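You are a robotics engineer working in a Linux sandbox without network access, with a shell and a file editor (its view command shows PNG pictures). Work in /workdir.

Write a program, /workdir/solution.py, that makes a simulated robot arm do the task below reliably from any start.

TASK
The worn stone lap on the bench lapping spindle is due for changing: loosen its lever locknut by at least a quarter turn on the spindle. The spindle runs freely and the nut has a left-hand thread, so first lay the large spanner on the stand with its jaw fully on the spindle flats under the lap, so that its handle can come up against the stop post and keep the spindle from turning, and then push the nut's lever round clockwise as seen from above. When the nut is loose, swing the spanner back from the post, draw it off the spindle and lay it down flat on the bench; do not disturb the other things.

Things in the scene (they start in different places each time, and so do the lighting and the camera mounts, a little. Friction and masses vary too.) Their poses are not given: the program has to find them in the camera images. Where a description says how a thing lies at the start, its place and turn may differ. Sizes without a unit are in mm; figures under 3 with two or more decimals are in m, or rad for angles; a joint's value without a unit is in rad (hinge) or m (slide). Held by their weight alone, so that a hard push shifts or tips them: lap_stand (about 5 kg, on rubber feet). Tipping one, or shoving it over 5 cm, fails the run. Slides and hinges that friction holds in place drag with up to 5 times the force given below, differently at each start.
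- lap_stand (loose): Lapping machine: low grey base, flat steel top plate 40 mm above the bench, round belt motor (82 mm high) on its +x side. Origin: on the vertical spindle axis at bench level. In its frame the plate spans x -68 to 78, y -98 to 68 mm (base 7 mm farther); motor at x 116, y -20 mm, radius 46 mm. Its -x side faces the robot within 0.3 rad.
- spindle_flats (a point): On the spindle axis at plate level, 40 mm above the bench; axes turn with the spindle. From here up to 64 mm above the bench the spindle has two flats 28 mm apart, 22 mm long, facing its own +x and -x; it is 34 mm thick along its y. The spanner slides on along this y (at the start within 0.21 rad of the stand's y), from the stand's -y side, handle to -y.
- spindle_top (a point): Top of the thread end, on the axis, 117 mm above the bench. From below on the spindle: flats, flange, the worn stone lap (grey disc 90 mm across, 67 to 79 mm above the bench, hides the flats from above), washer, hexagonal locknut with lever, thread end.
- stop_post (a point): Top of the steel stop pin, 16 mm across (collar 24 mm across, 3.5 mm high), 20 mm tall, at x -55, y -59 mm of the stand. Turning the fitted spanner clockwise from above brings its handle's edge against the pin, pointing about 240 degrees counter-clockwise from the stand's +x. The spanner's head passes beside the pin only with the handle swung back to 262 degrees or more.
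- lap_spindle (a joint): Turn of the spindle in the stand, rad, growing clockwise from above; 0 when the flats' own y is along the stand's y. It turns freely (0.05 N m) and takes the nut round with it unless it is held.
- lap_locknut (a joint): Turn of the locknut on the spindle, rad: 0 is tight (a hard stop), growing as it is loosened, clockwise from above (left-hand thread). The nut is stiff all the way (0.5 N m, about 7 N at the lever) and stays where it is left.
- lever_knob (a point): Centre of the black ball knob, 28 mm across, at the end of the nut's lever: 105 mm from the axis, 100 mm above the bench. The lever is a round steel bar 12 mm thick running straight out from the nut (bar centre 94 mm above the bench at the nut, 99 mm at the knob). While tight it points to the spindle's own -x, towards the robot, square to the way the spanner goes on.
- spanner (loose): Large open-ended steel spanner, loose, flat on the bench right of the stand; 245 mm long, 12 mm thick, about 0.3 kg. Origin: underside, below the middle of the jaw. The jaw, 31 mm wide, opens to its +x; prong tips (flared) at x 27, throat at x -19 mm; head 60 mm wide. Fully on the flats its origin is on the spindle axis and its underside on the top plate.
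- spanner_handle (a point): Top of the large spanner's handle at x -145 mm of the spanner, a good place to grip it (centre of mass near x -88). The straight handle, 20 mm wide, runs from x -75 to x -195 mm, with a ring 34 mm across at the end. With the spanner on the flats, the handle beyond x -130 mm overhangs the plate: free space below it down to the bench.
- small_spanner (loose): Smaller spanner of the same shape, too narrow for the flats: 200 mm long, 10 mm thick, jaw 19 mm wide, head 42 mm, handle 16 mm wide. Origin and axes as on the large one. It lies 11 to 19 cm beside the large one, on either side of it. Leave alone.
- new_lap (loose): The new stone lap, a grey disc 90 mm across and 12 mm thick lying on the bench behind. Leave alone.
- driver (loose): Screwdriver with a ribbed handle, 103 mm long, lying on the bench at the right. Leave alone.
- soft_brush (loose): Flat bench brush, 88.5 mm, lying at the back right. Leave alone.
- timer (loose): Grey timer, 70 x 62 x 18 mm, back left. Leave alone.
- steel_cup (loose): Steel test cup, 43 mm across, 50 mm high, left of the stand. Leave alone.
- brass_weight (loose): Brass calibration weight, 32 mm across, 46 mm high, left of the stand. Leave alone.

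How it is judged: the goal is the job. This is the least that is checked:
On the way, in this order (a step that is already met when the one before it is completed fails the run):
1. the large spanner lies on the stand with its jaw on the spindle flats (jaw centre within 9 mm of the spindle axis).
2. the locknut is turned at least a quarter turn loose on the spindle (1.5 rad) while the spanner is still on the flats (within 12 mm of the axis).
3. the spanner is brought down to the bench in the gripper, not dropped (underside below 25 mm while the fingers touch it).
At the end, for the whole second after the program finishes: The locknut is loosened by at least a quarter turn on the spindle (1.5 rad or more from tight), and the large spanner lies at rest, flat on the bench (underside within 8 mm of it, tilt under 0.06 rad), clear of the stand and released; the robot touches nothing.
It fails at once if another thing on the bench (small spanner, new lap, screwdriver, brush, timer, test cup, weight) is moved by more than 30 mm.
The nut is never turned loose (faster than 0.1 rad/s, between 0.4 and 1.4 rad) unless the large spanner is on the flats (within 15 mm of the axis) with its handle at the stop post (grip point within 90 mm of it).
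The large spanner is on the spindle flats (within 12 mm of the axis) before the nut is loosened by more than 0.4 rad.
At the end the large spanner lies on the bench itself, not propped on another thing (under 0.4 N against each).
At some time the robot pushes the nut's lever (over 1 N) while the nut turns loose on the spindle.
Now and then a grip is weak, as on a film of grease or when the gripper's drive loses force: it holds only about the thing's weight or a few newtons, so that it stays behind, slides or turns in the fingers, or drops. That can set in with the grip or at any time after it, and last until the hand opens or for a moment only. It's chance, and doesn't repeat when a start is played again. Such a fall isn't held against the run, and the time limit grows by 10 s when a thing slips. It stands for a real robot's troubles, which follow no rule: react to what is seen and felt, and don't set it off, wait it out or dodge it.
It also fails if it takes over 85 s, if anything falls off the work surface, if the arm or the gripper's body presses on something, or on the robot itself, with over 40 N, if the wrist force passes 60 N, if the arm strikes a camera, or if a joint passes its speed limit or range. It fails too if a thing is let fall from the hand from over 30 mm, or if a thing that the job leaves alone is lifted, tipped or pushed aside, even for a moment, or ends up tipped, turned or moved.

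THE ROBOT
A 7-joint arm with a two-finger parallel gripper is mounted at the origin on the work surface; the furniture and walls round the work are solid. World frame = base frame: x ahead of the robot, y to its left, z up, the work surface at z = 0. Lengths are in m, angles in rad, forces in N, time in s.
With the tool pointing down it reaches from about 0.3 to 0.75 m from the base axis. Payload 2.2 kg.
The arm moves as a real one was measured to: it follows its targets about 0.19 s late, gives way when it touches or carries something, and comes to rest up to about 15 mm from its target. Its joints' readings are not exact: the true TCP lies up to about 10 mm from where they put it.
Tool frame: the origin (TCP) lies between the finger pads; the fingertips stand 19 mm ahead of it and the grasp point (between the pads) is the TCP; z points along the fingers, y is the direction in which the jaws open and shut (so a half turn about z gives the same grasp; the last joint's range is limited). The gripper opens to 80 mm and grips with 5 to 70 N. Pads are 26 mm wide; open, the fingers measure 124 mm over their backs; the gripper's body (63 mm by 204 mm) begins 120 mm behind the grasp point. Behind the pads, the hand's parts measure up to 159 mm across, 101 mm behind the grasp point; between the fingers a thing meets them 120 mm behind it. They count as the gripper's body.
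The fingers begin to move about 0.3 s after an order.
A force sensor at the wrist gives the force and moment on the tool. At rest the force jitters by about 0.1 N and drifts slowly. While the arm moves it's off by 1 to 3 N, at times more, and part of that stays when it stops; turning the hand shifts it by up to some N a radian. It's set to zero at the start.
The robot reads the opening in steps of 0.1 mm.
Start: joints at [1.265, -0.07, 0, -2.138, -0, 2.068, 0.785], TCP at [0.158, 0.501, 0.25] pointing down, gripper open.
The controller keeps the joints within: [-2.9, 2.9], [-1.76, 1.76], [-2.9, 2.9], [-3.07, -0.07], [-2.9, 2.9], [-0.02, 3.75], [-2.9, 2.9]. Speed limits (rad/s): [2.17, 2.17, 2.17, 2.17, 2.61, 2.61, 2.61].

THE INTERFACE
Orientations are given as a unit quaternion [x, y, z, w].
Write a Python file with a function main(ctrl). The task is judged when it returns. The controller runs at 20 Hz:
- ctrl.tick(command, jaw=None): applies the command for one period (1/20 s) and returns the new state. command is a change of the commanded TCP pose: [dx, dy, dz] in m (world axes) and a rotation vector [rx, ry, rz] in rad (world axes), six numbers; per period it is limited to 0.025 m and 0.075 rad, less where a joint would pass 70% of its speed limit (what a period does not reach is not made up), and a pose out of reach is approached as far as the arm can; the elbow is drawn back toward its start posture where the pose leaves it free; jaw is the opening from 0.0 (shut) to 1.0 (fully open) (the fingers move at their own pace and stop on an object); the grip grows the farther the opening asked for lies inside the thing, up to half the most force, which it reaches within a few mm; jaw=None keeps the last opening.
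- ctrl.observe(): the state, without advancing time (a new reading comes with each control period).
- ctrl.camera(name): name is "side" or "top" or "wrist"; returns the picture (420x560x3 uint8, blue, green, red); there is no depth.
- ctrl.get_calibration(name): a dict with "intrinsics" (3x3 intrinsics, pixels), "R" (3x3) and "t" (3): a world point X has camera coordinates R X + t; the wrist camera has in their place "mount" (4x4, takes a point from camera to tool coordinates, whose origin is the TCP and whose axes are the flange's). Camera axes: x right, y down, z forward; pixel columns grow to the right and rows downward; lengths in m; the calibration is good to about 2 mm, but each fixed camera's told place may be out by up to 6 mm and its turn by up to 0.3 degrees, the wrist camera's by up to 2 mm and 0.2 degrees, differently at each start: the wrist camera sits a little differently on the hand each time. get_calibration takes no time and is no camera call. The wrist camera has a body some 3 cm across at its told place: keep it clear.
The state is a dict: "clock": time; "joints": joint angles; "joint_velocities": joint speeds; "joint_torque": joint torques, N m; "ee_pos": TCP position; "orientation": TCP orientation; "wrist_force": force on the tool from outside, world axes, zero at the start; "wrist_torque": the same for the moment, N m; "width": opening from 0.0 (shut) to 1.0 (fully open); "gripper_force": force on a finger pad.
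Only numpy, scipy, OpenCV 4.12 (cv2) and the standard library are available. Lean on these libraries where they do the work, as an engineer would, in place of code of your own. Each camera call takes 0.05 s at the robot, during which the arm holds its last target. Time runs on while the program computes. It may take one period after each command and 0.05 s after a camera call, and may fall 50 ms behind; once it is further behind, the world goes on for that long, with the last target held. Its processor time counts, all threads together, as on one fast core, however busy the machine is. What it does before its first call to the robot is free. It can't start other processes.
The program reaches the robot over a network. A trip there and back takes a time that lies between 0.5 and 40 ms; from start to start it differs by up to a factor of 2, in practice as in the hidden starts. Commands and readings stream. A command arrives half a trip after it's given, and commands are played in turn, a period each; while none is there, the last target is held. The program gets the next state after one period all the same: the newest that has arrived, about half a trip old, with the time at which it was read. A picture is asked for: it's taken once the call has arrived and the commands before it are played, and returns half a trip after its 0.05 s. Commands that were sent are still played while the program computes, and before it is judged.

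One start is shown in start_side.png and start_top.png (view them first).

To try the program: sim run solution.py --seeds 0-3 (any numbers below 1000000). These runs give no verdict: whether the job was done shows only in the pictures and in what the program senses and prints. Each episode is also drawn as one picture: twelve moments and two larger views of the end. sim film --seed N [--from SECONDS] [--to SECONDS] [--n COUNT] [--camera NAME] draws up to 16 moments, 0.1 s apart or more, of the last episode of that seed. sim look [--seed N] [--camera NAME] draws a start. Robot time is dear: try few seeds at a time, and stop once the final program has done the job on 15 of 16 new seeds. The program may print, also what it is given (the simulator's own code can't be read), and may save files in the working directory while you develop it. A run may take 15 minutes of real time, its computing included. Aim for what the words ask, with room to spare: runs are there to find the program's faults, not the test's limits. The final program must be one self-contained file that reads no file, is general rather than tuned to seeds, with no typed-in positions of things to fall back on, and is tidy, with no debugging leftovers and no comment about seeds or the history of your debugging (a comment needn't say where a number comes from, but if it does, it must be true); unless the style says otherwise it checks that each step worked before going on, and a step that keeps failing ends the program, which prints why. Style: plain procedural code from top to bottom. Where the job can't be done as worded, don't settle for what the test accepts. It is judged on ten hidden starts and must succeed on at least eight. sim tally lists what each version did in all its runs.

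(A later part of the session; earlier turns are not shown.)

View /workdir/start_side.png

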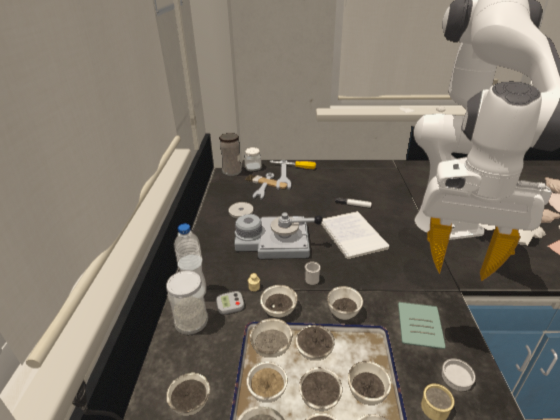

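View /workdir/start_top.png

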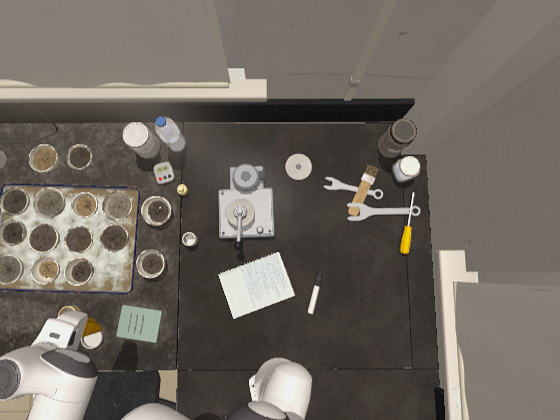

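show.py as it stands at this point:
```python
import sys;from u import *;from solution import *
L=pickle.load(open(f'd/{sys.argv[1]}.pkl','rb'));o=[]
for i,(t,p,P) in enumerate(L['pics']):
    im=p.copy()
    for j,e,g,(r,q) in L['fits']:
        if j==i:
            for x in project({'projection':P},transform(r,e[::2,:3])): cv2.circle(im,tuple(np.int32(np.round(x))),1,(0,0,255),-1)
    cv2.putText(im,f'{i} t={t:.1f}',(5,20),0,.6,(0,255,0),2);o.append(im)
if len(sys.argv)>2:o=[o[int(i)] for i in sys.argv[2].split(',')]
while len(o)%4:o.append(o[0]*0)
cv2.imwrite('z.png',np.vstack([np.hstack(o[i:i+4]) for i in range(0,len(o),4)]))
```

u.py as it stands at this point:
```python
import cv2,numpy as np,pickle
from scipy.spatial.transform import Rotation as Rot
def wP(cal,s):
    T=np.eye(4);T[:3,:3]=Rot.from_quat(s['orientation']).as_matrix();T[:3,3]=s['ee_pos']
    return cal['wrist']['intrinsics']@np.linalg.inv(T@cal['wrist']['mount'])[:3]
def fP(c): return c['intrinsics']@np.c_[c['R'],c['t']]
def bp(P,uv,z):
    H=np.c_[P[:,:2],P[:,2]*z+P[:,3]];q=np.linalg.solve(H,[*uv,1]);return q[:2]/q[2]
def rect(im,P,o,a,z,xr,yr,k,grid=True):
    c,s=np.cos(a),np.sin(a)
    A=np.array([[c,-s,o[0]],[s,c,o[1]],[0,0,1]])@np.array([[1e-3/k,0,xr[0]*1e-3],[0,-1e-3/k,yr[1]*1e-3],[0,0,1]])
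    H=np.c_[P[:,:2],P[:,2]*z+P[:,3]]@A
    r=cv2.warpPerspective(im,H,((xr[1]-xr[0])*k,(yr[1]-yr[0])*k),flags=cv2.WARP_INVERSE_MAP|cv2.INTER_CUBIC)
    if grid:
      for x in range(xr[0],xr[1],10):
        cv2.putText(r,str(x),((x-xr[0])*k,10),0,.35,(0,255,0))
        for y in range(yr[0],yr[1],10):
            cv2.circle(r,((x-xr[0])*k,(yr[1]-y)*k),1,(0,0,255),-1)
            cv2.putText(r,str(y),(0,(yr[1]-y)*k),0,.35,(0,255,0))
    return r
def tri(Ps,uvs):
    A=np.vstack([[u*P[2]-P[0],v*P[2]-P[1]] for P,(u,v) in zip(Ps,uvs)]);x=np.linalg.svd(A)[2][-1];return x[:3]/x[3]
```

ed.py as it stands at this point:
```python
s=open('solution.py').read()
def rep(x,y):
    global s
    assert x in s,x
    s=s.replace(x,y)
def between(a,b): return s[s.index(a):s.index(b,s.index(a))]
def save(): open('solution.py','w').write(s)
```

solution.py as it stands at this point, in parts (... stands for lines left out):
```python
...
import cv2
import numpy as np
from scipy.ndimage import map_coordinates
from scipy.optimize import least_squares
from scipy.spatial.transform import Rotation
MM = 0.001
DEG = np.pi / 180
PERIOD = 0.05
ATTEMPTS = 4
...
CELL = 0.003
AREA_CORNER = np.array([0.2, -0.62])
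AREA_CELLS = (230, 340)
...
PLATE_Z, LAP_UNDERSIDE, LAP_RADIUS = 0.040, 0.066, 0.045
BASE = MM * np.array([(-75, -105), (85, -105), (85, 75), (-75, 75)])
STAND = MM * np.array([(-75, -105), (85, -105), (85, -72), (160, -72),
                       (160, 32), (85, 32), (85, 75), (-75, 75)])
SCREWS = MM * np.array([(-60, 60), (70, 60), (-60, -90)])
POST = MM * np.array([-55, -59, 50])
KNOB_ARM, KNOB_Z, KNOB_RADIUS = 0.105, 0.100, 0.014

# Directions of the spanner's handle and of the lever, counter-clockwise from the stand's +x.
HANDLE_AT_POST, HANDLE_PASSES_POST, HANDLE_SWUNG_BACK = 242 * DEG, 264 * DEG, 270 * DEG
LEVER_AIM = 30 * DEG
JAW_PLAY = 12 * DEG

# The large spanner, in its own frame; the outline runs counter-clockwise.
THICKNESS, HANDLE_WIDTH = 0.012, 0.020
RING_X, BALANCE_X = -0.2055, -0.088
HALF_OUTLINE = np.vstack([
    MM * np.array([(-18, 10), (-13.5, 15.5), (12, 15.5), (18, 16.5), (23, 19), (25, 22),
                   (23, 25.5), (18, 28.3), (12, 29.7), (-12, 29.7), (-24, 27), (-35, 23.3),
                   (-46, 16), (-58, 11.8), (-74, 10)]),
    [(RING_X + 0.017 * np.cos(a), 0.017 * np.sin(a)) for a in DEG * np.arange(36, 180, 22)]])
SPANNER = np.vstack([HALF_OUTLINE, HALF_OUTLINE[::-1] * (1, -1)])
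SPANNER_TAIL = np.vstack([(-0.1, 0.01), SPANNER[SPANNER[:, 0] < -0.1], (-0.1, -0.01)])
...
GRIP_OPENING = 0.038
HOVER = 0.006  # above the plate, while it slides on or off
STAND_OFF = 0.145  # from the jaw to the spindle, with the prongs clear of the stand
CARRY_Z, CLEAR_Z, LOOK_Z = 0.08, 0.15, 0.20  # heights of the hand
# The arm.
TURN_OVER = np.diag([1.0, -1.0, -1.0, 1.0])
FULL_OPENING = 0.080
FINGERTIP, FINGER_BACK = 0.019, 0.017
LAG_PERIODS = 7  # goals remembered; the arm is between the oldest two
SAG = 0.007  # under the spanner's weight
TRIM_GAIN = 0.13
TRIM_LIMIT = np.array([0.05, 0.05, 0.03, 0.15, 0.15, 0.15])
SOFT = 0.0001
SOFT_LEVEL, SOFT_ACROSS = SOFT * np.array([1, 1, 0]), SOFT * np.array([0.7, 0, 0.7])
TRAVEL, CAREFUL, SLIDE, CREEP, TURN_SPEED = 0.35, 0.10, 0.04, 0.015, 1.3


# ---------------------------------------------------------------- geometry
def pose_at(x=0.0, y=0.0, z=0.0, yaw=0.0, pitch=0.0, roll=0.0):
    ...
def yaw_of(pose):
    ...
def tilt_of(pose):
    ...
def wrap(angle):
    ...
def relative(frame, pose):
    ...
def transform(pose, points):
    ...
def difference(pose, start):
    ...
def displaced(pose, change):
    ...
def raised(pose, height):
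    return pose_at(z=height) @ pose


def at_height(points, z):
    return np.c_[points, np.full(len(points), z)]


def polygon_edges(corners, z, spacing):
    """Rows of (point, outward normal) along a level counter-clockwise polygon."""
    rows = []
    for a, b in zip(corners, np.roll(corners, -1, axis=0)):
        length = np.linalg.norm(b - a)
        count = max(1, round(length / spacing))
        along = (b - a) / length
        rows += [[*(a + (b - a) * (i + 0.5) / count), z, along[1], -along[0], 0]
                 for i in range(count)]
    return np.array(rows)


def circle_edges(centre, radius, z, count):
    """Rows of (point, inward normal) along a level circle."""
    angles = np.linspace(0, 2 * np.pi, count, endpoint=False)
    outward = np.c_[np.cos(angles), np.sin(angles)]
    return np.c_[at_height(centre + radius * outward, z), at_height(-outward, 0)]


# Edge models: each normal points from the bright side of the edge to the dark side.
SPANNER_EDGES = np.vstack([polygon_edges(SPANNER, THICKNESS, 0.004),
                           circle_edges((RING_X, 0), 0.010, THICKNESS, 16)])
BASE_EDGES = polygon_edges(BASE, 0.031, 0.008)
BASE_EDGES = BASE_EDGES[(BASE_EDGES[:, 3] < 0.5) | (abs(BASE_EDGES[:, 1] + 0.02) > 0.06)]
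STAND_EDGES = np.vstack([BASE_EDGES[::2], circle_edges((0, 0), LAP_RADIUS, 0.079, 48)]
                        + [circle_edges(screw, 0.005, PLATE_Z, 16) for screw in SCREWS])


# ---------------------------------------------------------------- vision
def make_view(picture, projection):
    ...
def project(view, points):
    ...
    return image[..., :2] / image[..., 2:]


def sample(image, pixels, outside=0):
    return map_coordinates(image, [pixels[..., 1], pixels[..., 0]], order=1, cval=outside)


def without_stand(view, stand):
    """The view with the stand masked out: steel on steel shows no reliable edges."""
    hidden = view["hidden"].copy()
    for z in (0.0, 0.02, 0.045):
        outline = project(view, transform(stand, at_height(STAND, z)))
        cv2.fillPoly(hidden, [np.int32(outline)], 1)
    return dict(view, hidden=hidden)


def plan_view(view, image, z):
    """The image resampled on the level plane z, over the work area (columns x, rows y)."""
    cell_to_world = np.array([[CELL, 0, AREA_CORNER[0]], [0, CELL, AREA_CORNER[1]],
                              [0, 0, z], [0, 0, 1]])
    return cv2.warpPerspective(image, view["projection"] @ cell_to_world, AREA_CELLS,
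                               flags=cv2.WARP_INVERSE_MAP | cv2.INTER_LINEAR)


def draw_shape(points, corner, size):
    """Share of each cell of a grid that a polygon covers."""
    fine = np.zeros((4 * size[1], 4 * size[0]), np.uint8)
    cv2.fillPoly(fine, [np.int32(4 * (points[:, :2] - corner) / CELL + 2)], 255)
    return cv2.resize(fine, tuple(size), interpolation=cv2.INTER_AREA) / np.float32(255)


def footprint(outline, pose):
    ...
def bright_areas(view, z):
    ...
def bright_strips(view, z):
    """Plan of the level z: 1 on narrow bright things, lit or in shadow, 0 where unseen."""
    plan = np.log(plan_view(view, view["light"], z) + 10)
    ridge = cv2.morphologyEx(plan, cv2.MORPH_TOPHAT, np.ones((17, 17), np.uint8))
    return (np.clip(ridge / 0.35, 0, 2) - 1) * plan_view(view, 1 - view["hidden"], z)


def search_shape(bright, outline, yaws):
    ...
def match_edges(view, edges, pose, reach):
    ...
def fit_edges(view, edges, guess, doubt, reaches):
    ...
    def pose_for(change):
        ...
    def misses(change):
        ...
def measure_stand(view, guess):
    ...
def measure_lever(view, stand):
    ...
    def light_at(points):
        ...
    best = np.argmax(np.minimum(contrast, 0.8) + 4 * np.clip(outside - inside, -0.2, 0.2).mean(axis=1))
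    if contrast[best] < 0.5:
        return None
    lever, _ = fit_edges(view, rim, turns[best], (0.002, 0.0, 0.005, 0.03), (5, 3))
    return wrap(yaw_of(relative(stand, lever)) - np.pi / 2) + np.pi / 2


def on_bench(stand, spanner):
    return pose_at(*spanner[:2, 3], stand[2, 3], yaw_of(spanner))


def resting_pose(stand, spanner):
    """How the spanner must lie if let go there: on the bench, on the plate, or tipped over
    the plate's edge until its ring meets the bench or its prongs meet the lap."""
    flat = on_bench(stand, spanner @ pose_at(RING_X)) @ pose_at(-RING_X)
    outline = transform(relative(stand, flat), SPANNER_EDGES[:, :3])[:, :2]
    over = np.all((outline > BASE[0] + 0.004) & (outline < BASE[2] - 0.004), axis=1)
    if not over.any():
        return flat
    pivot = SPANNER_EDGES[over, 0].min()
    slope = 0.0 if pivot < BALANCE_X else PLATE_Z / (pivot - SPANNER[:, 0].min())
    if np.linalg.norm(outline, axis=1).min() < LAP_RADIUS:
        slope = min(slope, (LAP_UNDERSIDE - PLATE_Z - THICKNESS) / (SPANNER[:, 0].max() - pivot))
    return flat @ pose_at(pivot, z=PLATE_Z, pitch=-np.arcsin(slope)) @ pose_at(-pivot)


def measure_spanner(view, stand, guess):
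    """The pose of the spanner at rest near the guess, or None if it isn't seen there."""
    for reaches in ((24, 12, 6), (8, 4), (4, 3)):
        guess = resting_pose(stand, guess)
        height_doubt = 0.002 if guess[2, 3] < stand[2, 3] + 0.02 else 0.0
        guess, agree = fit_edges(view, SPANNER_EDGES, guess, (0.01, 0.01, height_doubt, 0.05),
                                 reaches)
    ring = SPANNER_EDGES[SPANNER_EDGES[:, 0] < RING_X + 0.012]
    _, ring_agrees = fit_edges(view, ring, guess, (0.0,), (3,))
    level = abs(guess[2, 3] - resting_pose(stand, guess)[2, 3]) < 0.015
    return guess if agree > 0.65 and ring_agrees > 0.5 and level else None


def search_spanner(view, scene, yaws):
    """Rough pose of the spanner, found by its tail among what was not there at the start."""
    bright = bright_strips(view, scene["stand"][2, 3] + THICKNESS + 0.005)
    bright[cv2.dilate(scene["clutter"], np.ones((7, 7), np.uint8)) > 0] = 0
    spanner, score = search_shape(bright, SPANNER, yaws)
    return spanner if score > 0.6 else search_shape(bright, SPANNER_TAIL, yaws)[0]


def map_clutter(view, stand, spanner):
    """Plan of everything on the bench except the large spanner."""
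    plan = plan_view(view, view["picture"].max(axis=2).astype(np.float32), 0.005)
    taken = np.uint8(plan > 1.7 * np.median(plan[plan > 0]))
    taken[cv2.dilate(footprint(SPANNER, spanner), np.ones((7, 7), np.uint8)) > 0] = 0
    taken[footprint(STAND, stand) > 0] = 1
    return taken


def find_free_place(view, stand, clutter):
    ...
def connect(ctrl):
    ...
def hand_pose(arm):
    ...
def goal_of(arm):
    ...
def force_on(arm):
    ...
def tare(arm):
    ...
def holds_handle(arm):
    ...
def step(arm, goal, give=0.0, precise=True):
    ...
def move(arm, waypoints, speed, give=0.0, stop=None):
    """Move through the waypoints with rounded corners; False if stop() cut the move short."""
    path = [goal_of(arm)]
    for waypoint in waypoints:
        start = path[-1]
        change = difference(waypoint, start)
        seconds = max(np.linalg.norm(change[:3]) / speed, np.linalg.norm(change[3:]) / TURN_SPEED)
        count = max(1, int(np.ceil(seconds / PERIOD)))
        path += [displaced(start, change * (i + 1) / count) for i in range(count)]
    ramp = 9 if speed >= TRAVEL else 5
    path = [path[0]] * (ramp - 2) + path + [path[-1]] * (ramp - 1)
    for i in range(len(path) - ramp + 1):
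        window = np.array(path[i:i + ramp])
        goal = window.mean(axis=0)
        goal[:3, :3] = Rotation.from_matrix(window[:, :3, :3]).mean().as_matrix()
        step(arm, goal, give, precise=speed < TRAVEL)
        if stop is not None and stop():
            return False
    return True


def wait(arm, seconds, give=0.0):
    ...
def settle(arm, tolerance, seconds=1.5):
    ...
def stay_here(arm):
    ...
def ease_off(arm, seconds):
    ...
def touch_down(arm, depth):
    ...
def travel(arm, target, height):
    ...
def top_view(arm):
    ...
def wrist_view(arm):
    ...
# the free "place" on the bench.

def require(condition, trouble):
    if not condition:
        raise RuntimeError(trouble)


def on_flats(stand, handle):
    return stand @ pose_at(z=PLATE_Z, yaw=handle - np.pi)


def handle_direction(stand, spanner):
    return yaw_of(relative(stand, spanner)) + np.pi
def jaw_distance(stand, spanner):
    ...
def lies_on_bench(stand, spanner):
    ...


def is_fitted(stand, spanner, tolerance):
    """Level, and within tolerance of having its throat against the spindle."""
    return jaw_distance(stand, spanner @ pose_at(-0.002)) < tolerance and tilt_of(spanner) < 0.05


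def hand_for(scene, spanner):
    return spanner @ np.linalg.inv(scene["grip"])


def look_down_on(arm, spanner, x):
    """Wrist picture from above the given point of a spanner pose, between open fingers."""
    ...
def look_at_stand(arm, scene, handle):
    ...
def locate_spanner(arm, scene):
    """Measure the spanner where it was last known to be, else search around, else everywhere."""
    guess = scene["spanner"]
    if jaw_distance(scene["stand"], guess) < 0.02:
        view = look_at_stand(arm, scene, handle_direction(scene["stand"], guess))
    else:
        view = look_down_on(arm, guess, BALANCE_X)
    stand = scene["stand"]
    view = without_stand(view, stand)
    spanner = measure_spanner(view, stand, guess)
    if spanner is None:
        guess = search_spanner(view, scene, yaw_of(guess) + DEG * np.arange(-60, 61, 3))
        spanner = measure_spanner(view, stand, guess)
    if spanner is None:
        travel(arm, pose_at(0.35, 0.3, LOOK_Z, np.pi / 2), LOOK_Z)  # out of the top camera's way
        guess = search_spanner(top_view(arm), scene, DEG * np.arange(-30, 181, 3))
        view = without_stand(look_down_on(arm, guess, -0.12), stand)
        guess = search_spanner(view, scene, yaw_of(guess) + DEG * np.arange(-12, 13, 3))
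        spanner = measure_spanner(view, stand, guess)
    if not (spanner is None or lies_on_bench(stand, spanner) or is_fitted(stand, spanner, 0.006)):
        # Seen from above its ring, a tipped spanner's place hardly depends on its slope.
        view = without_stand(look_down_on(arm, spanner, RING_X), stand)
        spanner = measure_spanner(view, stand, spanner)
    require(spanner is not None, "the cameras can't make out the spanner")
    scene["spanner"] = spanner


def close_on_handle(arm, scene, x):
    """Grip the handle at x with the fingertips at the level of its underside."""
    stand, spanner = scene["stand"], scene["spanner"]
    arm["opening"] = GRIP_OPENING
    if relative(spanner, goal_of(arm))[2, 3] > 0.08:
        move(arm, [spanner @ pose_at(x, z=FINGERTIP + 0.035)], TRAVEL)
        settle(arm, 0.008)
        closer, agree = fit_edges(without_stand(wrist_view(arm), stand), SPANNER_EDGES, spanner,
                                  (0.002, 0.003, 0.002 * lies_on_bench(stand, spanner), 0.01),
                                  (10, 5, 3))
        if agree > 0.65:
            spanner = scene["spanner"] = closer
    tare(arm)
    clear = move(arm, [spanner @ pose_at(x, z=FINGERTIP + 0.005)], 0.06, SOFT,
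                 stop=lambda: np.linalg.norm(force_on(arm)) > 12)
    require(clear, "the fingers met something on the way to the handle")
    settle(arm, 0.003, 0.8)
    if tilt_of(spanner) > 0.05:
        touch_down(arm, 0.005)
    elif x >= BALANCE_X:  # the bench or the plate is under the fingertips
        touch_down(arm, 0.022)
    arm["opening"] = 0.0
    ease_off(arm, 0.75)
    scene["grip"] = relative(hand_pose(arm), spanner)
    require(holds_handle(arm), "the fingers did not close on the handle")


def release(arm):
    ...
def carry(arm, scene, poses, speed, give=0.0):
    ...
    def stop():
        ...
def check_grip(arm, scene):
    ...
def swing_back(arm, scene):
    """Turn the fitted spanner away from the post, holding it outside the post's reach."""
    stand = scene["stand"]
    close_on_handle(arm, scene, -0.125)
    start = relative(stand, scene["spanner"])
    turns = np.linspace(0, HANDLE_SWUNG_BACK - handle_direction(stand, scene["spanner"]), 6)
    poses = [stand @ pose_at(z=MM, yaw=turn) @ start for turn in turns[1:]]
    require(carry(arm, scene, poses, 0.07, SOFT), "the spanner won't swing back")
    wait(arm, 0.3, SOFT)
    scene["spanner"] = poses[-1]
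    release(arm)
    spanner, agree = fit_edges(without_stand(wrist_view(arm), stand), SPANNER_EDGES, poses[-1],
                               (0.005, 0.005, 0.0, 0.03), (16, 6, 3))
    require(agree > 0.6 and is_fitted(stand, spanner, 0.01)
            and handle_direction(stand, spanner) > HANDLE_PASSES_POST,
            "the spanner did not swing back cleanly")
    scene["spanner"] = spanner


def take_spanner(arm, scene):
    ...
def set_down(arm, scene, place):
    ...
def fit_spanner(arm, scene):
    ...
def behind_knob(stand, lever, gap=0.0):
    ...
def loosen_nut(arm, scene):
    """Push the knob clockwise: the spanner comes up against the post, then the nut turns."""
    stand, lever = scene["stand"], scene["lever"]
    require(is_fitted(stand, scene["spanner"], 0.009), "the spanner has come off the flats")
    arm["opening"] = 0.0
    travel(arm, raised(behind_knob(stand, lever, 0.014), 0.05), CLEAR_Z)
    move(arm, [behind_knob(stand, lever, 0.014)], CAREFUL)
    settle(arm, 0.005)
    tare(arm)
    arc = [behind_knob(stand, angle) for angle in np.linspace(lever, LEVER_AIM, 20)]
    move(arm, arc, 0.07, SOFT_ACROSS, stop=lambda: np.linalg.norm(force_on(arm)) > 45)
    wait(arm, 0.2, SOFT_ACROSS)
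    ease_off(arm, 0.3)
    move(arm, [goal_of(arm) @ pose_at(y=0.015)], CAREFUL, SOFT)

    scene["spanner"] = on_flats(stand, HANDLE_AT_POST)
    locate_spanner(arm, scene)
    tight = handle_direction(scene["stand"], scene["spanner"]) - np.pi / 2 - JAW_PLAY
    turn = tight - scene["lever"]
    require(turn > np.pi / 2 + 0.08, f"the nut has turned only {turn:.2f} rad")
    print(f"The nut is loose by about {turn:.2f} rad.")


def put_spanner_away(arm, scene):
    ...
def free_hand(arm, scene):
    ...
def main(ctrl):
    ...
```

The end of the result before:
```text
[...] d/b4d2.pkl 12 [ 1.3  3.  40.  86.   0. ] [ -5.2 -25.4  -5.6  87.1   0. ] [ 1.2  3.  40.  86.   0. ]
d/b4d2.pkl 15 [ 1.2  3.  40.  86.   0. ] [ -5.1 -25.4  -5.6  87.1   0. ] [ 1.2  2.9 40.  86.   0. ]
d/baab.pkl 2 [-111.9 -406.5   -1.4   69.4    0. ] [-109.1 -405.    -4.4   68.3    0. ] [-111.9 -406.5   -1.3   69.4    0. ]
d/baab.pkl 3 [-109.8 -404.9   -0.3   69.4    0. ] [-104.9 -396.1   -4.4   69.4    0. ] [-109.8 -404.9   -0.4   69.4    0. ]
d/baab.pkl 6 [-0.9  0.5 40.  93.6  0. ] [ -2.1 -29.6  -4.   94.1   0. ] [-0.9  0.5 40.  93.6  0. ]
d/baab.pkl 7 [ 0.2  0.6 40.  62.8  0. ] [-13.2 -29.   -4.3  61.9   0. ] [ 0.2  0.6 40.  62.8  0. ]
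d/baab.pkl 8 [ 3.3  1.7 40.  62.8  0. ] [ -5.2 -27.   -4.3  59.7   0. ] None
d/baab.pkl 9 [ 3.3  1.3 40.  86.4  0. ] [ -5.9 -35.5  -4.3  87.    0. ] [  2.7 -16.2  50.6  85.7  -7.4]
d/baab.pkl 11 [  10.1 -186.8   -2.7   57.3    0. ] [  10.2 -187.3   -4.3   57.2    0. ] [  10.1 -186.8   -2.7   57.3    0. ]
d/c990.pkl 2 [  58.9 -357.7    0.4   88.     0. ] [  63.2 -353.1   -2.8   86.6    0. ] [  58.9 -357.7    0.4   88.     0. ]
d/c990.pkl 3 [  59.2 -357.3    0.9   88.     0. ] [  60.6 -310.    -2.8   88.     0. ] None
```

```bash
cd /workdir; cat solution.py devtail.py > dev.py; sim run dev.py --seeds 2-4;  sim run dev.py --seeds 7
```

```text
seed 2: ran (51.28 s, 0.33 s of it while the program computed)
  peaks (forces smoothed over 0.04 s; joint_speed as a share of its limit): {'wrist_N': 12.0, 'joint_speed': 0.46}
  printed:
    log 055d
    4.9 loc [ -66.3 -376.6   -4.9   79.9    0.     0. ] 0.85 stand [603.7 184.9   4.1 -15. ] lever 177.6
    10.7 grip [ 86.3  -0.3 -21.6] [ 86.2  -0.6 -20.4  -0.2   0.5   0.1] 0.94 35.0
    12.6 grip [ 86.2  -0.6 -20.4] [ 86.2  -0.6 -20.8  -0.4  -0.6   0.1] 0.94 35.0
    19.8 loc [ 0.7  2.2 40.  87.1  0.   0. ] 0.98 stand [604.1 184.8   4.2 -15. ] lever 177.7
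    31.2 loc [ 1.3  2.7 40.  62.6  0.   0. ] 1.0 stand [603.7 184.2   5.4 -14.8] lever 29.2
    The nut is loose by about 1.94 rad.
    44.1 grip [ 88.8  -0.  -17.6] [ 86.    0.4 -19.    0.2  -1.8  -0.2] 0.95 35.0
    49.8 loc [  10.1 -198.    -4.4   84.8    0.     0. ] 0.98 stand [603.7 184.2   5.4 -14.8] lever 29.2
    Done: the nut is loose and the spanner lies on the bench.
seed 3: ran (50.68 s, 0.33 s of it while the program computed)
  peaks (forces smoothed over 0.04 s; joint_speed as a share of its limit): {'wrist_N': 12.33, 'joint_speed': 0.49}
  printed:
    log 30eb
    5.1 loc [ -80.7 -269.2   -2.5  103.7    0.     0. ] 1.0 stand [596.  161.1   5.7   0.9] lever 189.1
    11.2 grip [ 89.3   1.1 -19.6] [ 89.3   0.4 -20.6   0.1   0.2   0.2] 0.89 35.0
    13.0 grip [ 89.3   0.4 -20.6] [ 89.3   0.4 -20.5   0.1   0.1   0.2] 0.85 35.0
    20.3 loc [-1.3  0.5 40.  98.8  0.   0. ] 1.0 stand [596.3 160.9   5.    0.8] lever 189.1
    31.4 loc [ 0.9  1.2 40.  62.6  0.   0. ] 1.0 stand [596.8 160.5   5.3   0.9] lever 29.4
    The nut is loose by about 1.94 rad.
    44.0 grip [ 88.6  -2.8 -18.4] [ 87.3   0.3 -20.1   0.1   0.    0.1] 0.87 35.0
    49.2 loc [ -11.7 -201.4   -2.5   78.3    0.     0. ] 1.0 stand [596.8 160.5   5.3   0.9] lever 29.4
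    Done: the nut is loose and the spanner lies on the bench.
seed 4: ran (50.45 s, 0.46 s of it while the program computed)
  peaks (forces smoothed over 0.04 s; joint_speed as a share of its limit): {'wrist_N': 11.09, 'joint_speed': 0.47}
  printed:
    log f266
    5.1 loc [  47.7 -179.4   -1.1  102.4    0.     0. ] 1.0 stand [627.3  94.    2.7 -15.1] lever 177.5
    10.9 grip [ 89.3   0.1 -21.8] [ 89.2   0.4 -21.9   0.1  -0.2   0.1] 0.94 35.0
    12.5 grip [ 89.2   0.4 -21.9] [ 89.2   0.3 -21.6   0.1  -0.3   0.1] 0.93 35.0
    19.9 loc [ 0.1  1.  40.  87.2  0.   0. ] 1.0 stand [627.6  93.8   2.5 -15.2] lever 177.2
    31.3 loc [ 1.   1.5 40.  62.8  0.   0. ] 1.0 stand [627.9  93.7   3.  -15.2] lever 29.6
    The nut is loose by about 1.94 rad.
    43.6 grip [ 88.2  -1.5 -20.6] [ 86.4   0.2 -21.    0.1  -0.6  -0.4] 0.93 35.0
    49.0 loc [ -11.2 -198.5   -2.3  105.2    0.     0. ] 1.0 stand [627.9  93.7   3.  -15.2] lever 29.6
    Done: the nut is loose and the spanner lies on the bench.
seed 2 drawn, picture: /workdir/pics/film_10_2.png
seed 3 drawn, picture: /workdir/pics/film_10_3.png
seed 4 drawn, picture: /workdir/pics/film_10_4.png
3 run
seed 7: ran (65.03 s, 1.28 s of it while the program computed)
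  peaks (forces smoothed over 0.04 s; joint_speed as a share of its limit): {'wrist_N': 12.27, 'joint_speed': 0.7}
  printed:
    log 3bfc
    5.5 loc [  80.2 -454.    -1.5   97.4    0.     0. ] 1.0 stand [500.9 213.9   5.  -10.5] lever 183.7
    11.7 grip [ 89.    1.4 -19.6] [ 88.9   0.9 -20.5   0.1   0.1   0.1] 0.85 35.0
    14.0 grip [ 88.9   0.9 -20.5] [ 88.7   0.8 -20.4   0.1   0.    0.1] 0.94 35.0
    21.5 loc [ 1.6  1.9 40.  93.8  0.   0. ] 1.0 stand [500.7 214.2   5.  -10.5] lever 183.2
    loosen_nut, 38.6 s: the cameras can't make out the spanner.
    loosen_nut, 47.0 s: the cameras can't make out the spanner.
    loosen_nut, 55.3 s: the cameras can't make out the spanner.
    loosen_nut, 63.6 s: the cameras can't make out the spanner.
    Stopped: loosen_nut failed 4 times.
seed 7 drawn, picture: /workdir/pics/film_11_7.png
1 run
```

```bash
cd /workdir; python3 show.py 3bfc 6,7,8,9; python3 -c "
from u import *
L=pickle.load(open('d/3bfc.pkl','rb'));cv2.imwrite('z2.png',cv2.resize(L['pics'][7][1],None,fx=2.5,fy=2.5,interpolation=cv2.INTER_CUBIC))"
```

View /workdir/z2.png

View /workdir/pics/film_10_3.png

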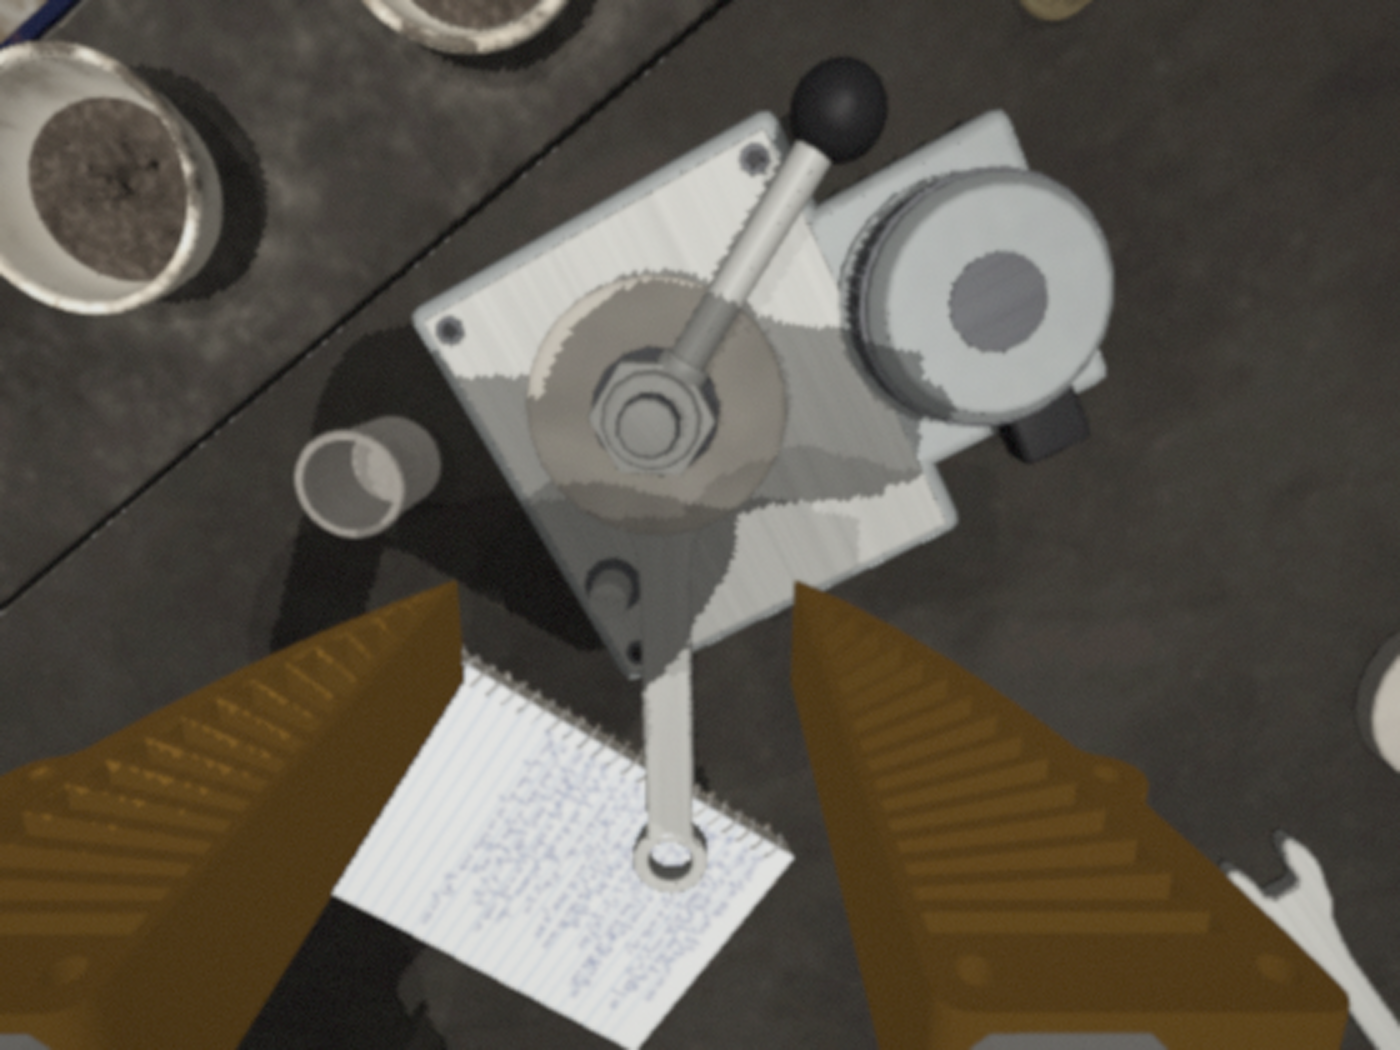

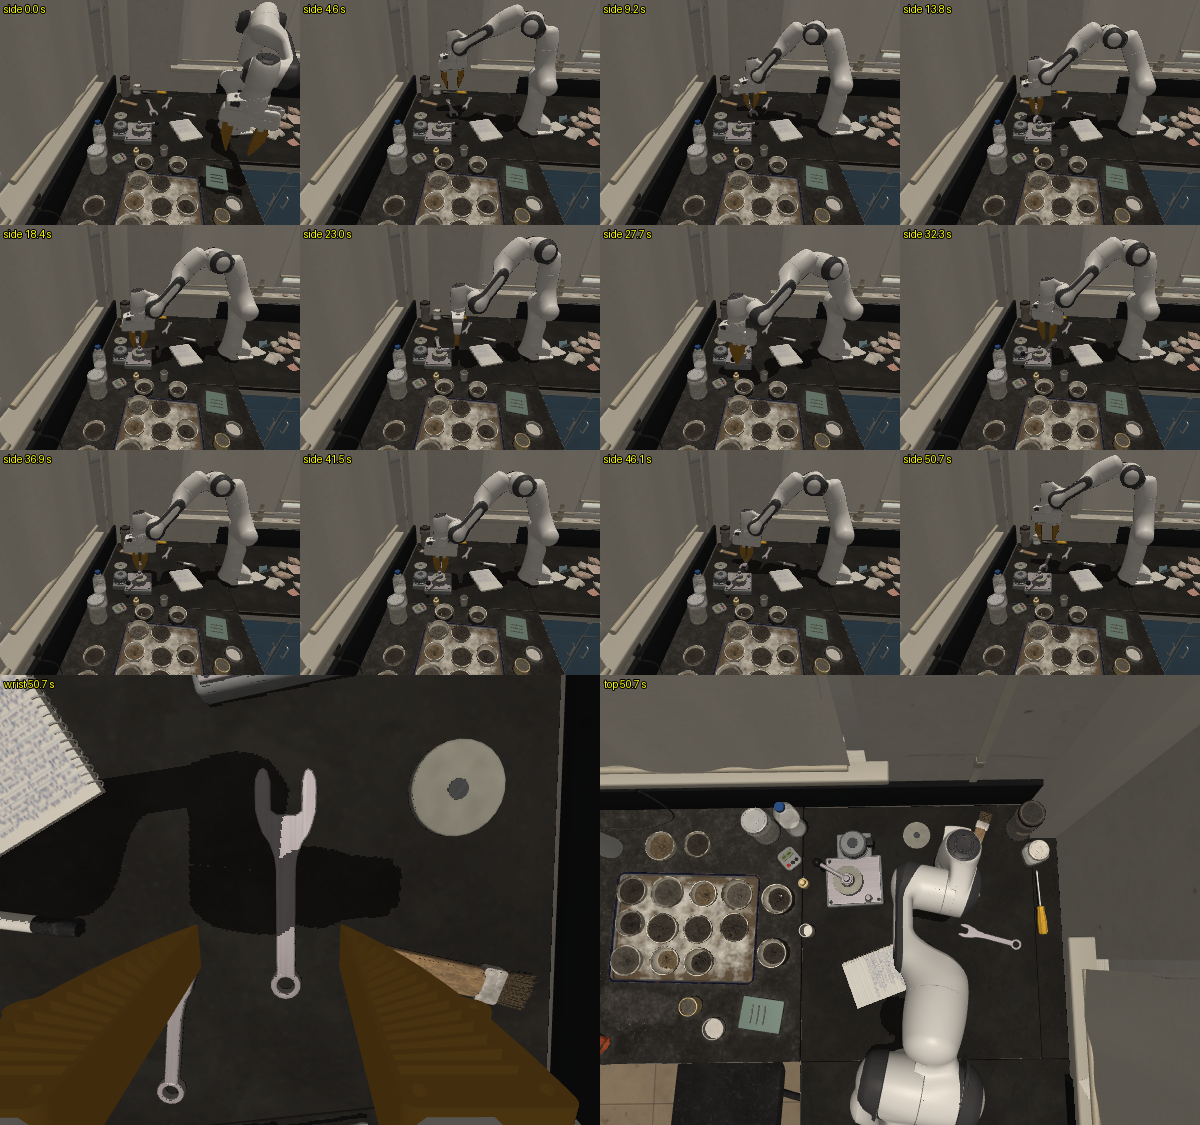

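```bash
cd /workdir; python3 - <<'E'
from ed import *
rep(between("def without_stand","def draw_shape"),'''def cell_to_pixel(view, z):
    return view["projection"] @ np.array([[CELL, 0, AREA_CORNER[0]], [0, CELL, AREA_CORNER[1]],
                                          [0, 0, z], [0, 0, 1]])


def plan_view(view, image, z):
    """The image resampled on the level plane z, over the work area (columns x, rows y)."""
    return cv2.warpPerspective(image, cell_to_pixel(view, z), AREA_CELLS,
                               flags=cv2.WARP_INVERSE_MAP | cv2.INTER_LINEAR)


def over_dark_bench(view, scene):
    """The view less the stand and other wide pale things, on which steel shows no clear edges."""
    wide = cv2.morphologyEx(scene["clutter"], cv2.MORPH_OPEN, disc(0.07))
    wide[cv2.dilate(footprint(STAND, scene["stand"]), disc(0.09)) > 0] = 0
    hidden = view["hidden"] | cv2.warpPerspective(
        cv2.dilate(wide, disc(0.025)), cell_to_pixel(view, 0.005), view["hidden"].shape[::-1])
    for z in (0.0, 0.02, 0.045):
        outline = project(view, transform(scene["stand"], at_height(STAND, z)))
        cv2.fillPoly(hidden, [np.int32(outline)], 1)
    return dict(view, hidden=hidden)


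def share_in_sight(view, edges, pose):
    return np.mean(sample(view["hidden"], project(view, transform(pose, edges[:, :3])), 1) == 0)


def disc(diameter):
    return cv2.getStructuringElement(cv2.MORPH_ELLIPSE, (int(diameter / CELL) | 1,) * 2)


''')
rep("np.ones((17, 17), np.uint8)","disc(0.055)")
rep('cv2.dilate(scene["clutter"], np.ones((7, 7), np.uint8))','cv2.dilate(scene["clutter"], disc(0.025))')
rep("footprint(SPANNER, spanner), np.ones((7, 7), np.uint8)","footprint(SPANNER, spanner), disc(0.025)")
rep("BASE_EDGES = polygon","RING_EDGES = SPANNER_EDGES[SPANNER_EDGES[:, 0] < RING_X + 0.012]\nBASE_EDGES = polygon")
rep('''    ring = SPANNER_EDGES[SPANNER_EDGES[:, 0] < RING_X + 0.012]
    _, ring_agrees = fit_edges(view, ring,''','''    _, ring_agrees = fit_edges(view, RING_EDGES,''')
rep('''    for reaches in ((24, 12, 6), (8, 4), (4, 3)):
''','''    if is_fitted(stand, guess, 0.006) and share_in_sight(view, RING_EDGES, guess) < 0.6:
        # Only the turn about the spindle can be measured, and only if enough of the handle shows.
        if share_in_sight(view, SPANNER_EDGES, guess) < 0.12:
            return guess
        spanner, agree = fit_edges(view, SPANNER_EDGES, guess, (0.0, 0.0, 0.0, 0.05), (12, 6, 3))
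        return spanner if agree > 0.5 else None
    for reaches in ((24, 12, 6), (8, 4), (4, 3)):
''')
# pose predicates belong with the geometry
blk=between("def on_flats","def hand_for"); rep(blk,"")
ob=between("def on_bench","def resting_pose"); rep(ob,"")
rep("def polygon_edges",ob+blk+"def polygon_edges")
rep("without_stand(view, stand)","over_dark_bench(view, scene)")
rep("without_stand(look_down_on(arm, guess, -0.12), stand)","over_dark_bench(look_down_on(arm, guess, -0.12), scene)")
rep("without_stand(look_down_on(arm, spanner, RING_X), stand)","over_dark_bench(look_down_on(arm, spanner, RING_X), scene)")
rep(between("        closer, agree = fit_edges","        if agree > 0.65"),'''        view = over_dark_bench(wrist_view(arm), scene)
        doubt = (0.002, 0.002, 0.002 if lies_on_bench(stand, spanner) else 0.0, 0.01)
        closer, agree = fit_edges(view, SPANNER_EDGES, spanner, doubt, (10, 5, 3))
''')
rep("        if agree > 0.65:\n","        if agree > 0.65 and share_in_sight(view, SPANNER_EDGES, spanner) > 0.25:\n")
rep(between("    spanner, agree = fit_edges(without_stand","            and handle_direction(stand, spanner) >"),'''    spanner = measure_spanner(over_dark_bench(wrist_view(arm), scene), stand, poses[-1])
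    require(spanner is not None and is_fitted(stand, spanner, 0.01)
''')
rep("HANDLE_SWUNG_BACK = 242 * DEG","HANDLE_SWUNG_BACK = 242.5 * DEG")
rep("np.array([0.05, 0.05, 0.03,","np.array([0.05, 0.07, 0.04,")
rep('''        seconds = max(np.linalg.norm(change[:3]) / speed, np.linalg.norm(change[3:]) / TURN_SPEED)
''','''        swing = np.arctan2(waypoint[1, 3], waypoint[0, 3]) - np.arctan2(start[1, 3], start[0, 3])
        turn = max(np.linalg.norm(change[3:]), abs(change[5] - swing))  # of hand or last joint
        seconds = max(np.linalg.norm(change[:3]) / speed, turn / TURN_SPEED)
''')
rep('''    arc = [behind_knob(stand, angle) for angle in np.linspace(lever, LEVER_AIM, 20)]
''','''    aim = min(LEVER_AIM, lever - 6 * DEG)
    arc = [behind_knob(stand, angle) for angle in np.linspace(lever, aim, 20)]
''')
rep('''    ease_off(arm, 0.3)
    move(arm, [goal_of(arm) @ pose_at(y=0.015)], CAREFUL, SOFT)
''','''    pushing = force_on(arm)
    ease_off(arm, 0.4)
    move(arm, [goal_of(arm) @ pose_at(y=0.015)], CAREFUL, 3 * SOFT)
    wait(arm, 0.25, SOFT)
    resistance = (pushing - force_on(arm)) @ goal_of(arm)[:3, 1]
''')
rep('''    print(f"The nut is loose by about {turn:.2f} rad.")''','''    require(resistance > 3, "the spanner did not hold the spindle")
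    print(f"The nut is loose by about {turn:.2f} rad; it took {resistance:.0f} N at the knob.")''')
save()
E
grep -n without_stand solution.py
cat > t5.py <<'E'
from u import *;from solution import *;import glob,sys
np.set_printoptions(precision=0,suppress=True,linewidth=220)
for n in sys.argv[1:]:
    L=pickle.load(open(f'd/{n}.pkl','rb'));st=[r for j,e,g,(r,q) in L['fits'] if len(e)==len(STAND_EDGES)][1];o=[]
    for s,g,h,tr,ta in L['log']:
        if s['width']<.05 and .09<h[2,3]<.115:
            c=relative(h,st)[:3,3];x=c[0]+np.sqrt(max(0,.105**2-(-.031-c[1])**2));o.append([x*1e3,(c[2]+.1)*1e3,*(h[:3,:3].T@s['wrist_force']),tr[1]*1e3])
    print(n);print(np.array(o)[::6].T)
E
python3 t5.py baab 055d 30eb f266 3bfc
```

```text
baab
[[  4.   1.   6.  11.  12.  13.  10.   6.   0.  -3.  -4.  -4.  -6.  -7.  -6.  -1.   1.   2.   2.   3.   3.   4.   4.   5.  10.]
 [-11.   5.   5.   2.   2.   3.   3.   3.   3.   1.   2.   3.   2.   2.   1.   1.  -0.  -1.  -0.  -0.  -0.  -1.  -1.  -1.  -2.]
 [ -0.   0.  -0.  -0.  -0.   1.  -0.  -2.  -1.   0.   2.   4.   4.   6.   6.   5.   5.   4.   3.   2.   0.  -2.  -1.  -1.  -1.]
 [ -6.  -6.  -6.  -6.  -6.  -5.  -3.  -3.  -3.  -2.   3.   5.   6.   6.   7.   8.   8.   9.   8.   9.   9.   8.   8.   2.   0.]
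 [ -0.  -0.   0.  -0.  -0.   0.   2.   1.   0.   0.   4.   4.   5.   5.   4.   4.   5.   5.   5.   6.   5.   7.   3.   2.  -1.]
 [ -2.  -3.  -5.  -5.  -5.  -6.  -7.  -8.  -7.  -8. -11. -18. -23. -23. -22. -21. -21. -20. -19. -19. -18. -18. -13. -11.  -4.]]
055d
[[ -7.  -7.  -3.   1.   2.   3.   2.   1.   0.   0.   1.   1.  -1.  -1.   0.   1.   2.   3.   3.   4.   5.   5.   6.   6.   5.]
 [ -8.   5.   3.   2.   3.   2.   3.   3.   3.   2.   3.   3.   2.   2.   2.   1.   1.   1.   1.   1.   1.   1.   0.   0.   0.]
 [  1.   1.   1.   1.   1.   1.   1.   1.   2.   2.   1.   1.   0.   0.  -0.  -1.  -1.  -3.  -3.  -4.  -5.  -7.  -5.  -2.  -1.]
 [ -2.  -2.  -1.  -1.  -1.   0.   1.   2.   2.   4.  10.  11.  10.  10.  10.  10.  10.   9.  10.   9.   9.   8.   5.   2.  -0.]
 [ -0.  -0.   0.   0.   0.   0.   1.   1.   1.   3.   4.   3.   4.   4.   3.   3.   4.   4.   4.   5.   5.   5.   4.   1.  -0.]
 [  1.  -2.  -4.  -3.  -2.  -1.  -2.  -5.  -8.  -9. -12. -21. -26. -26. -24. -23. -23. -23. -24. -23. -23. -23. -15. -14.  -6.]]
30eb
[[ -1.  -2.   3.   7.   8.   8.   6.   4.   0.  -2.  -2.  -1.  -1.  -2.  -3.  -3.  -2.  -1.  -0.   1.   1.   1.   1.   2.   0.]
 [ -8.   5.   3.   2.   3.   3.   3.   3.   0.   1.   1.   2.   1.  -0.   0.   0.   0.  -0.  -1.  -1.  -1.  -1.  -2.  -2.  -2.]
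 [  2.   2.   2.   2.   1.   2.   3.   0.  -0.   0.   1.   1.   1.   1.   1.   2.   1.   1.   1.   0.  -0.  -2.  -1.  -1.  -0.]
 [  0.   0.   0.   0.   1.   3.   4.   3.   3.   3.   8.  11.  11.  10.  10.  10.  10.   9.  10.  10.  10.   9.   4.   1.  -1.]
 [ -1.  -0.  -0.  -0.  -0.   0.   3.   1.   0.   2.   4.   5.   5.   5.   5.   6.   6.   6.   6.   6.   7.   8.   3.   2.  -1.]
 [ -2.  -3.  -4.  -5.  -5.  -5.  -6.  -8.  -8.  -8.  -8. -14. -22. -26. -25. -23. -22. -23. -24. -24. -25. -23. -14. -12.  -5.]]
f266
[[ -6.  -7.  -3.   2.   3.   4.   2.   1.   0.   0.   1.   1.   0.  -0.   0.   1.   1.   2.   3.   3.   4.   4.   5.   6.   7.]
 [-12.   5.   4.   2.   2.   2.   2.   3.   3.   3.   3.   3.   2.   2.   2.   1.   1.   1.   1.   1.   1.   1.   1.   1.   1.]
 [ -4.  -4.  -4.  -4.  -4.  -4.  -4.  -3.  -4.  -3.  -3.  -3.  -2.  -2.  -2.  -1.  -1.  -2.  -2.  -3.  -3.  -4.  -3.   0.   1.]
 [ -1.  -0.  -1.  -0.  -0.   0.   1.   1.   1.   4.   8.   9.   9.   9.   9.  10.  10.  10.  11.  11.  12.  12.   7.   2.   3.]
 [  0.  -0.   0.  -0.   0.   0.  -0.   0.  -0.   2.   3.   3.   3.   3.   3.   3.   3.   3.   3.   4.   4.   5.   3.   0.  -1.]
 [ -2.  -3.  -6.  -6.  -6.  -5.  -5.  -7.  -8.  -8. -12. -21. -26. -26. -24. -22. -22. -23. -23. -24. -24. -24.  -3.  -1.  -0.]]
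3bfc
[[ -5.  -7.  -1.   2.   3.   4.   3.   2.   1.  -0.   1.   2.   1.   0.   1.   1.   2.   3.   3.   4.   4.   2.   2.   1.  -3.]
 [ -8.   6.   5.   2.   2.   1.   2.   2.   2.   3.   3.   3.   2.   1.   1.   1.   1.   1.   1.   1.   1.   1.   1.   1.  -3.]
 [  3.   3.   3.   3.   3.   4.   2.   2.   1.  -0.  -1.  -2.  -2.  -3.  -2.  -3.  -4.  -5.  -7.  -6.  -7.  -7.  -5.  -1.  -0.]
 [  0.   0.  -0.  -0.   0.   2.   2.   3.   3.   5.   9.  10.  10.  11.  10.   9.   9.   9.   8.   8.   7.   7.   3.  -1.  -1.]
 [ -0.  -0.   0.   0.   0.   2.   1.   2.   3.   3.   5.   4.   5.   4.   4.   5.   5.   5.   5.   6.   5.   5.   3.   0.  -1.]
 [ -1.  -3.  -5.  -5.  -4.  -4.  -6.  -8.  -8.  -7.  -8. -16. -22. -23. -21. -20. -19. -20. -20. -21. -21. -19. -14. -12.  -4.]]
```

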